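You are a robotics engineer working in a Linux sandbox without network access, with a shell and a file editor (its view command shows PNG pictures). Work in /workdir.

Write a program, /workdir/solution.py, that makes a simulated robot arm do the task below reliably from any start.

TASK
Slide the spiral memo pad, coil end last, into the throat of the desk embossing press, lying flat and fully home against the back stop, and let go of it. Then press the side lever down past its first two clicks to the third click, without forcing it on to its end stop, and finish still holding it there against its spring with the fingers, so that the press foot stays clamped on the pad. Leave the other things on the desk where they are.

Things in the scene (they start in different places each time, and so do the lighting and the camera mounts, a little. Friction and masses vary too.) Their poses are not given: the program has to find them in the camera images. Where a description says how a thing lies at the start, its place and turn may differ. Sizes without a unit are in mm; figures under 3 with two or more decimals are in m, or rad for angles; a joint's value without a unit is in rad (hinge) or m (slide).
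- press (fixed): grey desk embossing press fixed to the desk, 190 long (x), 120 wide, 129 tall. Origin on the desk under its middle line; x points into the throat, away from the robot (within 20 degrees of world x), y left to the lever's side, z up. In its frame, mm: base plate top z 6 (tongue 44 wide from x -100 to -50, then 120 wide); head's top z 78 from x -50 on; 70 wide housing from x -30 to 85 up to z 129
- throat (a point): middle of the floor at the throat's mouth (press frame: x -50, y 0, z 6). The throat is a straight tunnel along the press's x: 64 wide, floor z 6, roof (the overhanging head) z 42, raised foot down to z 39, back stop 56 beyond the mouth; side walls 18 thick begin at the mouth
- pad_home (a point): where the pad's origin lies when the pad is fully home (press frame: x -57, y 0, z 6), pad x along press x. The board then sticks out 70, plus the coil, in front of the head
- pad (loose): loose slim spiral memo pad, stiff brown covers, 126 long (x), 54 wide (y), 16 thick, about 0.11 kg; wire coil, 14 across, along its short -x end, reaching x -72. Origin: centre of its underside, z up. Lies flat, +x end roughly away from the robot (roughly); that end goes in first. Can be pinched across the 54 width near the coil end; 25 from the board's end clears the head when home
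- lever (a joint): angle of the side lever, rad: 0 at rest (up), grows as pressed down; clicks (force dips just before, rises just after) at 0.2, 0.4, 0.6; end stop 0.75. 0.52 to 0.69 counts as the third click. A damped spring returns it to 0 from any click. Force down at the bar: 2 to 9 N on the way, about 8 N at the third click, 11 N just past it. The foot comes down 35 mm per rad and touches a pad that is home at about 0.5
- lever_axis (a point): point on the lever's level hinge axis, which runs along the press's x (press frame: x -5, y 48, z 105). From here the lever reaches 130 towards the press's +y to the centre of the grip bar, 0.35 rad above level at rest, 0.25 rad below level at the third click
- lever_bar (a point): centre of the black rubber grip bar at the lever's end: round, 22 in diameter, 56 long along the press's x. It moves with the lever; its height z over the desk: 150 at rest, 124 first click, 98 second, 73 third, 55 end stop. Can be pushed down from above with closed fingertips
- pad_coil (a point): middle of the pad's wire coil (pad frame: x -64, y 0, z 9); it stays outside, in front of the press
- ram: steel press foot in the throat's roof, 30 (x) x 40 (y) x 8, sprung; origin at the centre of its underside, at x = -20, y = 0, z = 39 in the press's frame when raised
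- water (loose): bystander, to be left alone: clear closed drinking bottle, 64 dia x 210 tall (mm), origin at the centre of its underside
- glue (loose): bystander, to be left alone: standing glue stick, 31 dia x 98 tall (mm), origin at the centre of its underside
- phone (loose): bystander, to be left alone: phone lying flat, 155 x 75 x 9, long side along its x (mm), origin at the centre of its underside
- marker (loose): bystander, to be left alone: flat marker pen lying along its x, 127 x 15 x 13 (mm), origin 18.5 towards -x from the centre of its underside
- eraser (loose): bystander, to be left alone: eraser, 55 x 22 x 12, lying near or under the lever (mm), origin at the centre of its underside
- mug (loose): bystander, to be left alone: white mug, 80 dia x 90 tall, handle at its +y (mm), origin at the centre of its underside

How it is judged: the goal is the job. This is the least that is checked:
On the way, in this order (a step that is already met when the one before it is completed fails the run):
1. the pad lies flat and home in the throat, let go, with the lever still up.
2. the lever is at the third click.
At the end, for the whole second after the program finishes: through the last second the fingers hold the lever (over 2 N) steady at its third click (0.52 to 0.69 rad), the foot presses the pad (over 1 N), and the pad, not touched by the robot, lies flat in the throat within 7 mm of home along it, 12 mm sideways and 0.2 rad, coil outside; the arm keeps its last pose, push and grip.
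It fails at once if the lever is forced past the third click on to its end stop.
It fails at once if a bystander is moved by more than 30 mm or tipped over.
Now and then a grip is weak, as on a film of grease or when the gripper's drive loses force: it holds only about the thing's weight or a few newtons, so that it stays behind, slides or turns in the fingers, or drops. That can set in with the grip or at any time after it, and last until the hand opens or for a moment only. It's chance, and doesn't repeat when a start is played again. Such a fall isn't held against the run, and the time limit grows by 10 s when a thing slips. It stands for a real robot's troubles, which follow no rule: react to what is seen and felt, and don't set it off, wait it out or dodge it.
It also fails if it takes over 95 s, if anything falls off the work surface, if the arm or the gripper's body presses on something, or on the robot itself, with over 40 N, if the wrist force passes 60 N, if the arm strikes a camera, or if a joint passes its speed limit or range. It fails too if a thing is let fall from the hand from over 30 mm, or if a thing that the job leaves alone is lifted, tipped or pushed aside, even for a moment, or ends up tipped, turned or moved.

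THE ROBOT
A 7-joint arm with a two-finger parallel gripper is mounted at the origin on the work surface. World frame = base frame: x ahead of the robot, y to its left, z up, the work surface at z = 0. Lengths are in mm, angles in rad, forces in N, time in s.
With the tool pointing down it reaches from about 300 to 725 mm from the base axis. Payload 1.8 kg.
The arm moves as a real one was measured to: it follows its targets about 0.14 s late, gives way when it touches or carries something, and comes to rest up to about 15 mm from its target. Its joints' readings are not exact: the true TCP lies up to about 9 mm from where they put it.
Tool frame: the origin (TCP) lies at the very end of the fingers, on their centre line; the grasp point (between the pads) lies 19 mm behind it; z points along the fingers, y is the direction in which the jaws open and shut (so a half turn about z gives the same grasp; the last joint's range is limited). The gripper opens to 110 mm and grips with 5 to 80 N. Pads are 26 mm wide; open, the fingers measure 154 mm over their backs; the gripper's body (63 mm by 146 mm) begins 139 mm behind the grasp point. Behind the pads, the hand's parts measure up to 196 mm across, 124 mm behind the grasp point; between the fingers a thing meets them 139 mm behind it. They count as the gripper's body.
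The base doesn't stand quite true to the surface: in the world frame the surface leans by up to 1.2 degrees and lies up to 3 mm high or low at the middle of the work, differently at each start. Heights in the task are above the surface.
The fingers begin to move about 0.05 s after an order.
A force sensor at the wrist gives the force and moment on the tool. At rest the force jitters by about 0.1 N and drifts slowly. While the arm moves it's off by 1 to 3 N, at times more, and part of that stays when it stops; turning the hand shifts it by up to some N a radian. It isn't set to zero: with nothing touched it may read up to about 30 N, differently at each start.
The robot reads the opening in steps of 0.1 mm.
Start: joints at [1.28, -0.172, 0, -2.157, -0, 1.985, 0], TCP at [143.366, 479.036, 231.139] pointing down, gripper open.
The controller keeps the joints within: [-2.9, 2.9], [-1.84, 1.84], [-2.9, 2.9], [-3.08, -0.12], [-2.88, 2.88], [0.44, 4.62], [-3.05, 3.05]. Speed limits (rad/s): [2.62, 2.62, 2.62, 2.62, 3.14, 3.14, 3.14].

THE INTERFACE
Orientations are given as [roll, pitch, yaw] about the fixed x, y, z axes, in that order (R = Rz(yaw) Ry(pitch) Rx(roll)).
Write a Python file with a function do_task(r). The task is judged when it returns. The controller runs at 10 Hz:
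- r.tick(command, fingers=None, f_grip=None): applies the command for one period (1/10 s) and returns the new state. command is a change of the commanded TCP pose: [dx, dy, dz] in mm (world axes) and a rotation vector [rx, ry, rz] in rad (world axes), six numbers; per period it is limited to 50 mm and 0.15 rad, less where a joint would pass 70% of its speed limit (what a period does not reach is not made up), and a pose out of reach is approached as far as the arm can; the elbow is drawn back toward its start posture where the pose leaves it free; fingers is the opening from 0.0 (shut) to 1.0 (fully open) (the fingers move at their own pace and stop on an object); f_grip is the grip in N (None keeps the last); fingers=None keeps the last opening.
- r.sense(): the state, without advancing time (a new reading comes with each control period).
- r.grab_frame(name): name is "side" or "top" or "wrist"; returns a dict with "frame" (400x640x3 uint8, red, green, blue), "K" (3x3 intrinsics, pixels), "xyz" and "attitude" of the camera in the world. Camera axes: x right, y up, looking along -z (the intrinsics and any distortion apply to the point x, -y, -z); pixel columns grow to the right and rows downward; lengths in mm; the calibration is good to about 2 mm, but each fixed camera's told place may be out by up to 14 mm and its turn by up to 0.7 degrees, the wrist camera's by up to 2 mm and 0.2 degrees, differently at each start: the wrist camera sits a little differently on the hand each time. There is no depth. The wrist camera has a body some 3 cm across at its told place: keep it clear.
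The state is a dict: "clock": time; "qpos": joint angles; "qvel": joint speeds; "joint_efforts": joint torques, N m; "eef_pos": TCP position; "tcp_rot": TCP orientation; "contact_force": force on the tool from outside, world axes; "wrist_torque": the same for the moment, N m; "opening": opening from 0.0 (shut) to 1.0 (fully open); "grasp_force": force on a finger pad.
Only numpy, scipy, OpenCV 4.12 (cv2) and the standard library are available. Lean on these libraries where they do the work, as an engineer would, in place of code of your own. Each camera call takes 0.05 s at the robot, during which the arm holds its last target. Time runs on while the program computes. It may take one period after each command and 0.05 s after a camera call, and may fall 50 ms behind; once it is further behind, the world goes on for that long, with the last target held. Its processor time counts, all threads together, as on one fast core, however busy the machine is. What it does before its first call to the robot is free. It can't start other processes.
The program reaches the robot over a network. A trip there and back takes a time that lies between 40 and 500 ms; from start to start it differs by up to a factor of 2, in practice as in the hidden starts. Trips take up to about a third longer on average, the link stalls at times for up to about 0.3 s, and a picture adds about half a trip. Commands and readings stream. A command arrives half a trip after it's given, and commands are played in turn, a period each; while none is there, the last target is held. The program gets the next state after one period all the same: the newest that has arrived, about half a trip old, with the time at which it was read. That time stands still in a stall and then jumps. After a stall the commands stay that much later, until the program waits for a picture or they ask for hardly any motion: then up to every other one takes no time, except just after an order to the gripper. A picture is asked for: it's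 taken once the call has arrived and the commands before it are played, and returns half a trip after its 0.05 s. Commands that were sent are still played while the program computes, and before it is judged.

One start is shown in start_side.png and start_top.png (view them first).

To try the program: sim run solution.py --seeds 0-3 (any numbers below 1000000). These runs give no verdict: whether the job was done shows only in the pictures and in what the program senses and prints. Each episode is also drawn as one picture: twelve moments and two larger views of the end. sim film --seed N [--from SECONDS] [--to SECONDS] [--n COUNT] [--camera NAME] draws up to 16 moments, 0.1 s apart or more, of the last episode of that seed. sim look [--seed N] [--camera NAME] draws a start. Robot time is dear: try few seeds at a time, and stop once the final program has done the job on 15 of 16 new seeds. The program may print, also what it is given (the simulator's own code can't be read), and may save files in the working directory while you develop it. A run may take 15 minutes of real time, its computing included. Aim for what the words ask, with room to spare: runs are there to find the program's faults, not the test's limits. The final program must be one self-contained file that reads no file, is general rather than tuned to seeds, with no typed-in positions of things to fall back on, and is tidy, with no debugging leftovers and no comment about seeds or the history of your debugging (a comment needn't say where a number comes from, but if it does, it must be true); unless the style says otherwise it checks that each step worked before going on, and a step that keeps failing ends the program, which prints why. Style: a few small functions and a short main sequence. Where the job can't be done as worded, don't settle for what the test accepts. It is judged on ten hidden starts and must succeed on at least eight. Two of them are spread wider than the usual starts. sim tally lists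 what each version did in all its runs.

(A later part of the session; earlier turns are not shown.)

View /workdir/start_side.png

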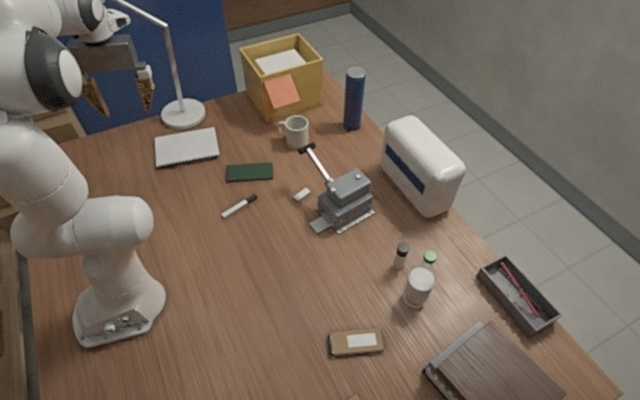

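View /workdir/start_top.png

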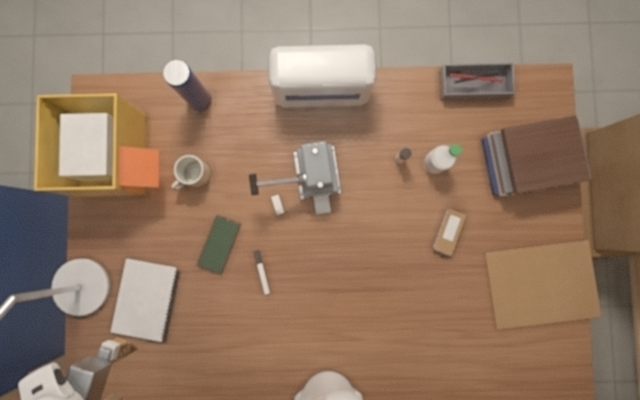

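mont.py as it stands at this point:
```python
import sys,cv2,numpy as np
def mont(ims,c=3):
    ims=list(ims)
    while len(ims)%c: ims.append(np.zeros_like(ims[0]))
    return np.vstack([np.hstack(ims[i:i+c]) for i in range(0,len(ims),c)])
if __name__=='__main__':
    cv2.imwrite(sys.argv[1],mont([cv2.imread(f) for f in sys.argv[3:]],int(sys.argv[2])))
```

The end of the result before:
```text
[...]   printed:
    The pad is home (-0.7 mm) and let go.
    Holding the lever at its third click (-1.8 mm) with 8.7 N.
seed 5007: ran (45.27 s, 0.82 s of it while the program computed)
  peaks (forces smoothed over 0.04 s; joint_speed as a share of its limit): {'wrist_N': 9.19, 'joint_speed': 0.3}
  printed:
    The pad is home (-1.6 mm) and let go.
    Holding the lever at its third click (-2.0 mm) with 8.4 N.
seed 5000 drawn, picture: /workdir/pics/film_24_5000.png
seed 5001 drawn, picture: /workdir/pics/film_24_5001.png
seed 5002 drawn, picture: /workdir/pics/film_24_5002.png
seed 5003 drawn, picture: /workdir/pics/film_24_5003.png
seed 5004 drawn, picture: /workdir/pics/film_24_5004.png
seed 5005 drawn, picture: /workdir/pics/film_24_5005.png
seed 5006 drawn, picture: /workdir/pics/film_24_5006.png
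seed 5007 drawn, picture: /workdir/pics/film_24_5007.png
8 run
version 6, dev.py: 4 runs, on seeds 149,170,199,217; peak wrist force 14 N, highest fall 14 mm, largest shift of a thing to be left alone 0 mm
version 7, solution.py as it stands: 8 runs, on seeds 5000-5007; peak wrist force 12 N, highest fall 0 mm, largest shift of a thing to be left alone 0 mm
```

```bash
cd /workdir; sim run solution.py --seeds 5008-5015 | grep -v drawn; sim tally | tail -1; python3 - <<'E'
import cv2,glob
from mont import mont
ims=[]
for s in range(5000,5016):
    im=cv2.imread(glob.glob(f'pics/film_*_{s}.png')[-1]);a=cv2.resize(im[760:1040,700:1130],(600,391))
    a[301:,440:]=im[880:970,215:375];cv2.putText(a,str(s),(5,20),0,.7,(0,255,255),2);ims.append(a)
cv2.imwrite('m.png',cv2.resize(mont(ims,4),None,fx=.83,fy=.83,interpolation=cv2.INTER_AREA))
E
```

View /workdir/m.png

```text
seed 5008: ran (44.2 s, 0.82 s of it while the program computed)
  peaks (forces smoothed over 0.04 s; joint_speed as a share of its limit): {'wrist_N': 9.27, 'joint_speed': 0.3}
  printed:
    The pad is home (-0.8 mm) and let go.
    Holding the lever at its third click (-1.1 mm) with 8.1 N.
seed 5009: ran (42.13 s, 0.9 s of it while the program computed)
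  peaks (forces smoothed over 0.04 s; joint_speed as a share of its limit): {'wrist_N': 9.3, 'joint_speed': 0.32}
  printed:
    The pad is home (-1.4 mm) and let go.
    Holding the lever at its third click (-1.0 mm) with 8.6 N.
seed 5010: ran (43.73 s, 0.82 s of it while the program computed)
  peaks (forces smoothed over 0.04 s; joint_speed as a share of its limit): {'wrist_N': 9.27, 'joint_speed': 0.31}
  printed:
    The pad is home (-1.2 mm) and let go.
    Holding the lever at its third click (-1.5 mm) with 8.9 N.
seed 5011: ran (46.61 s, 0.87 s of it while the program computed)
  peaks (forces smoothed over 0.04 s; joint_speed as a share of its limit): {'wrist_N': 10.07, 'joint_speed': 0.37}
  printed:
    The pad is home (-0.5 mm) and let go.
    Holding the lever at its third click (-1.5 mm) with 8.6 N.
seed 5012: ran (45.99 s, 0.81 s of it while the program computed)
  peaks (forces smoothed over 0.04 s; joint_speed as a share of its limit): {'wrist_N': 9.43, 'joint_speed': 0.31}
  printed:
    The pad is home (-1.6 mm) and let go.
    Holding the lever at its third click (-1.2 mm) with 8.5 N.
seed 5013: ran (60.2 s, 1.11 s of it while the program computed)
  peaks (forces smoothed over 0.04 s; joint_speed as a share of its limit): {'wrist_N': 9.67, 'joint_speed': 0.43}
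  printed:
    The pad is home (-1.1 mm) and let go.
    Holding the lever at its third click (-1.3 mm) with 8.1 N.
seed 5014: ran (47.96 s, 0.85 s of it while the program computed)
  peaks (forces smoothed over 0.04 s; joint_speed as a share of its limit): {'wrist_N': 9.95, 'joint_speed': 0.29}
  printed:
    The pad is home (-1.3 mm) and let go.
    Holding the lever at its third click (-1.6 mm) with 8.6 N.
seed 5015: ran (45.98 s, 0.88 s of it while the program computed)
  peaks (forces smoothed over 0.04 s; joint_speed as a share of its limit): {'wrist_N': 10.73, 'joint_speed': 0.31}
  printed:
    The pad is home (-1.0 mm) and let go.
    Holding the lever at its third click (-2.0 mm) with 9.0 N.
8 run
version 7, solution.py as it stands: 16 runs, on seeds 5000-5015; peak wrist force 12 N, highest fall 0 mm, largest shift of a thing to be left alone 0 mm
```

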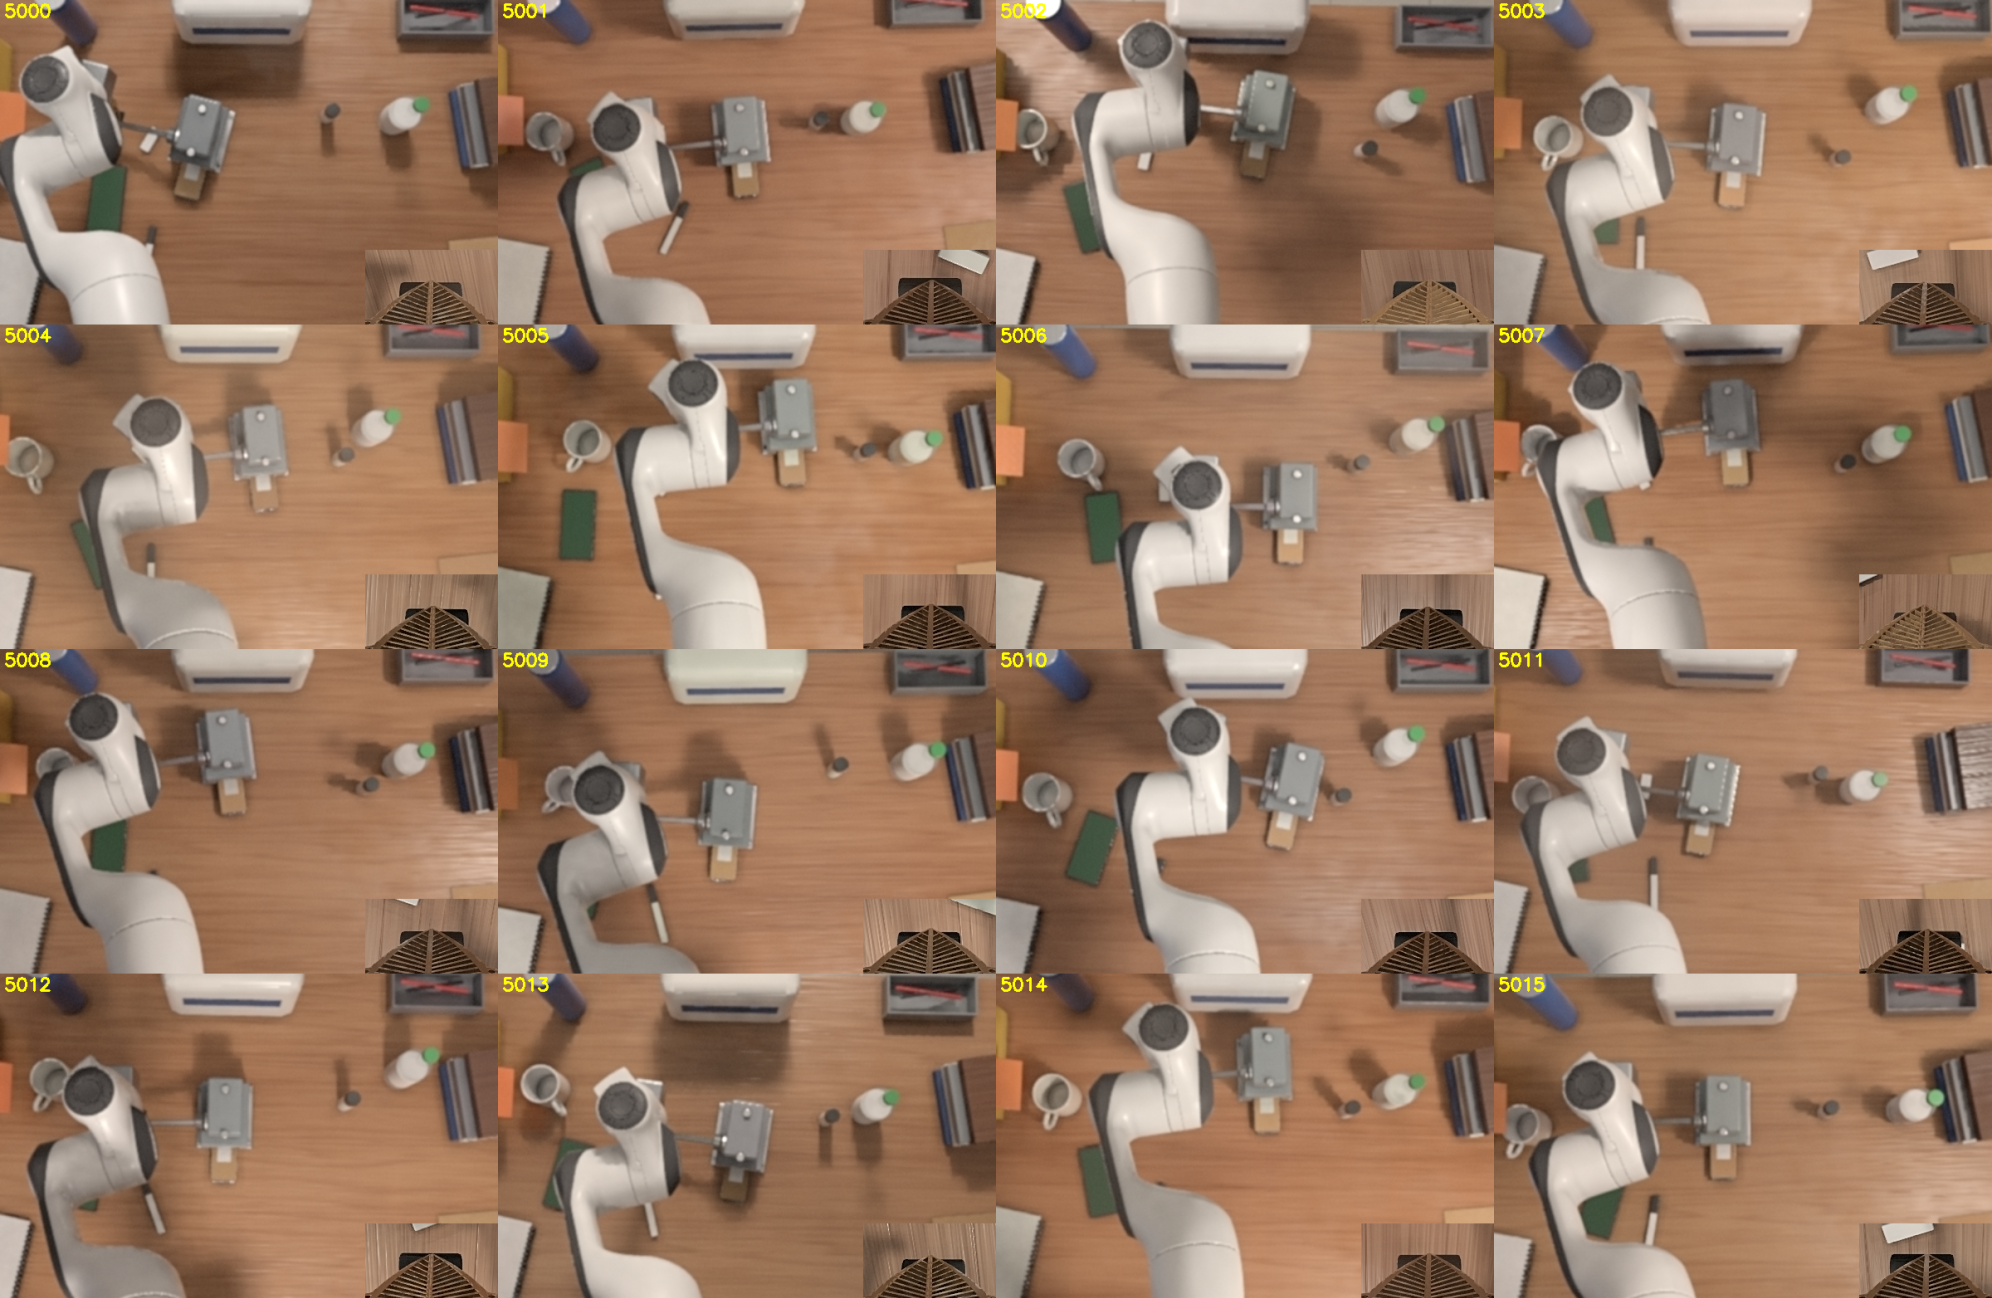

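```bash
cd /workdir; python3 - <<'E'
import cv2,glob,numpy as np
cv2.imwrite('m.png',np.vstack([cv2.imread(glob.glob(f'pics/film_*_{s}.png')[-1])[:675] for s in(5001,5013)]))
E
rm -rf inj inj.py dev.py hooks.py ed.py lib.py mont.py p0.py p1.py t.py t[2-6].py m2.png looks d __pycache__; ls
```

View /workdir/m.png

```text
m.png
pics
solution.py
start_side.png
start_top.png
```

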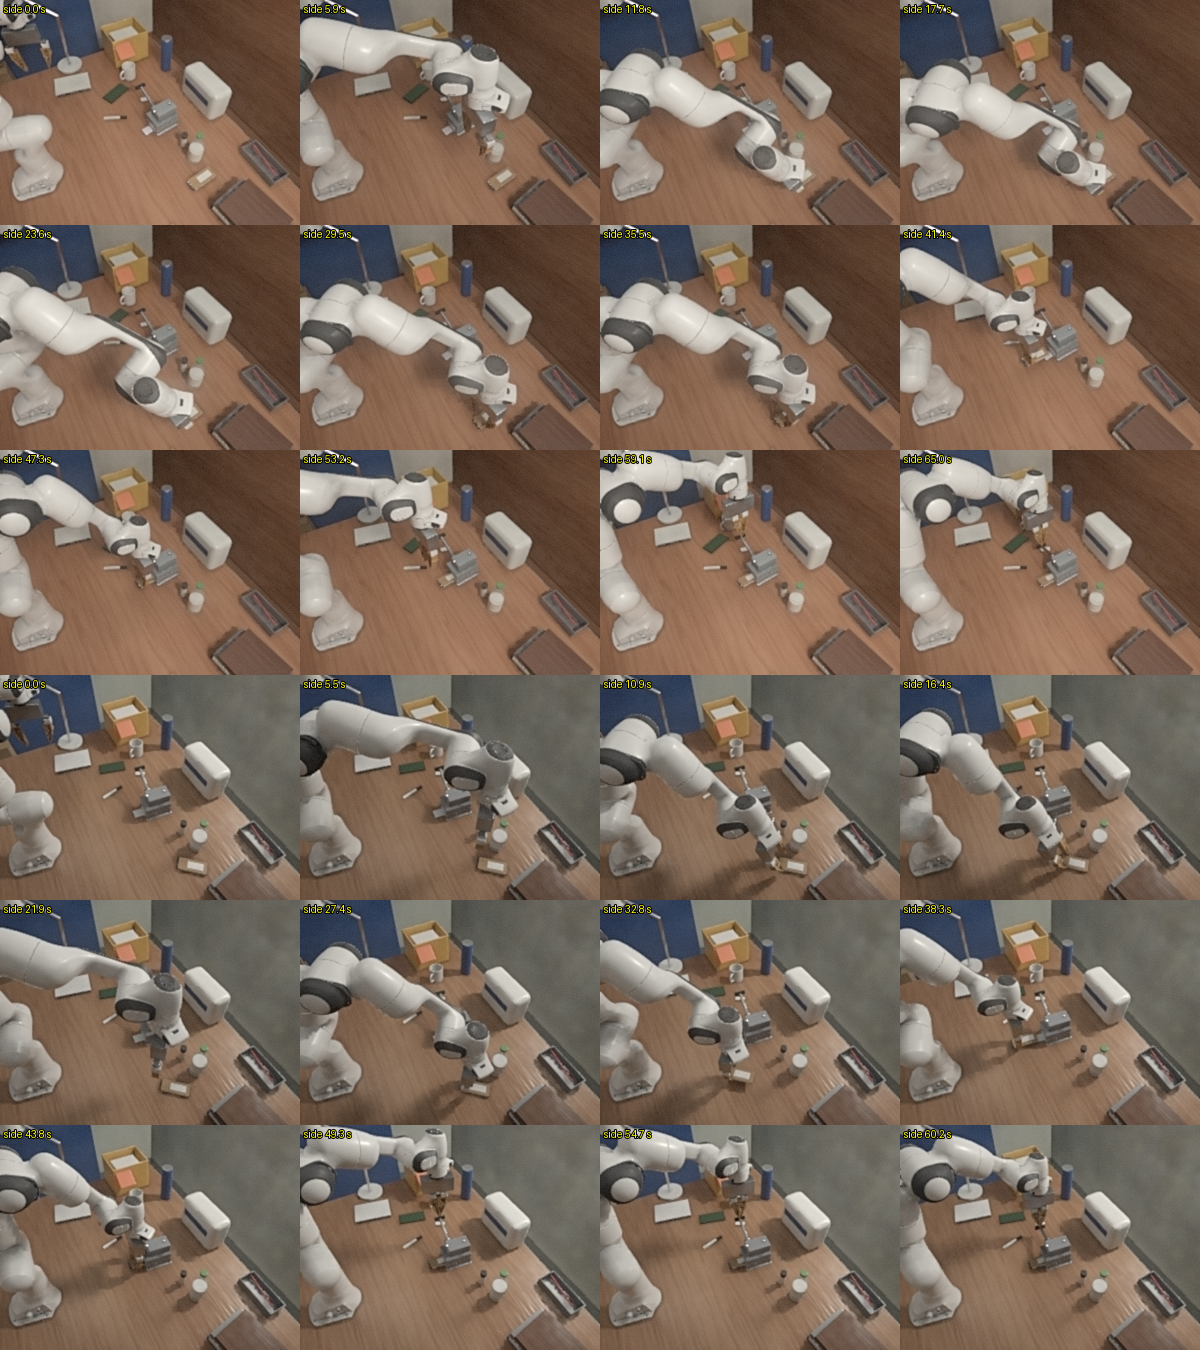

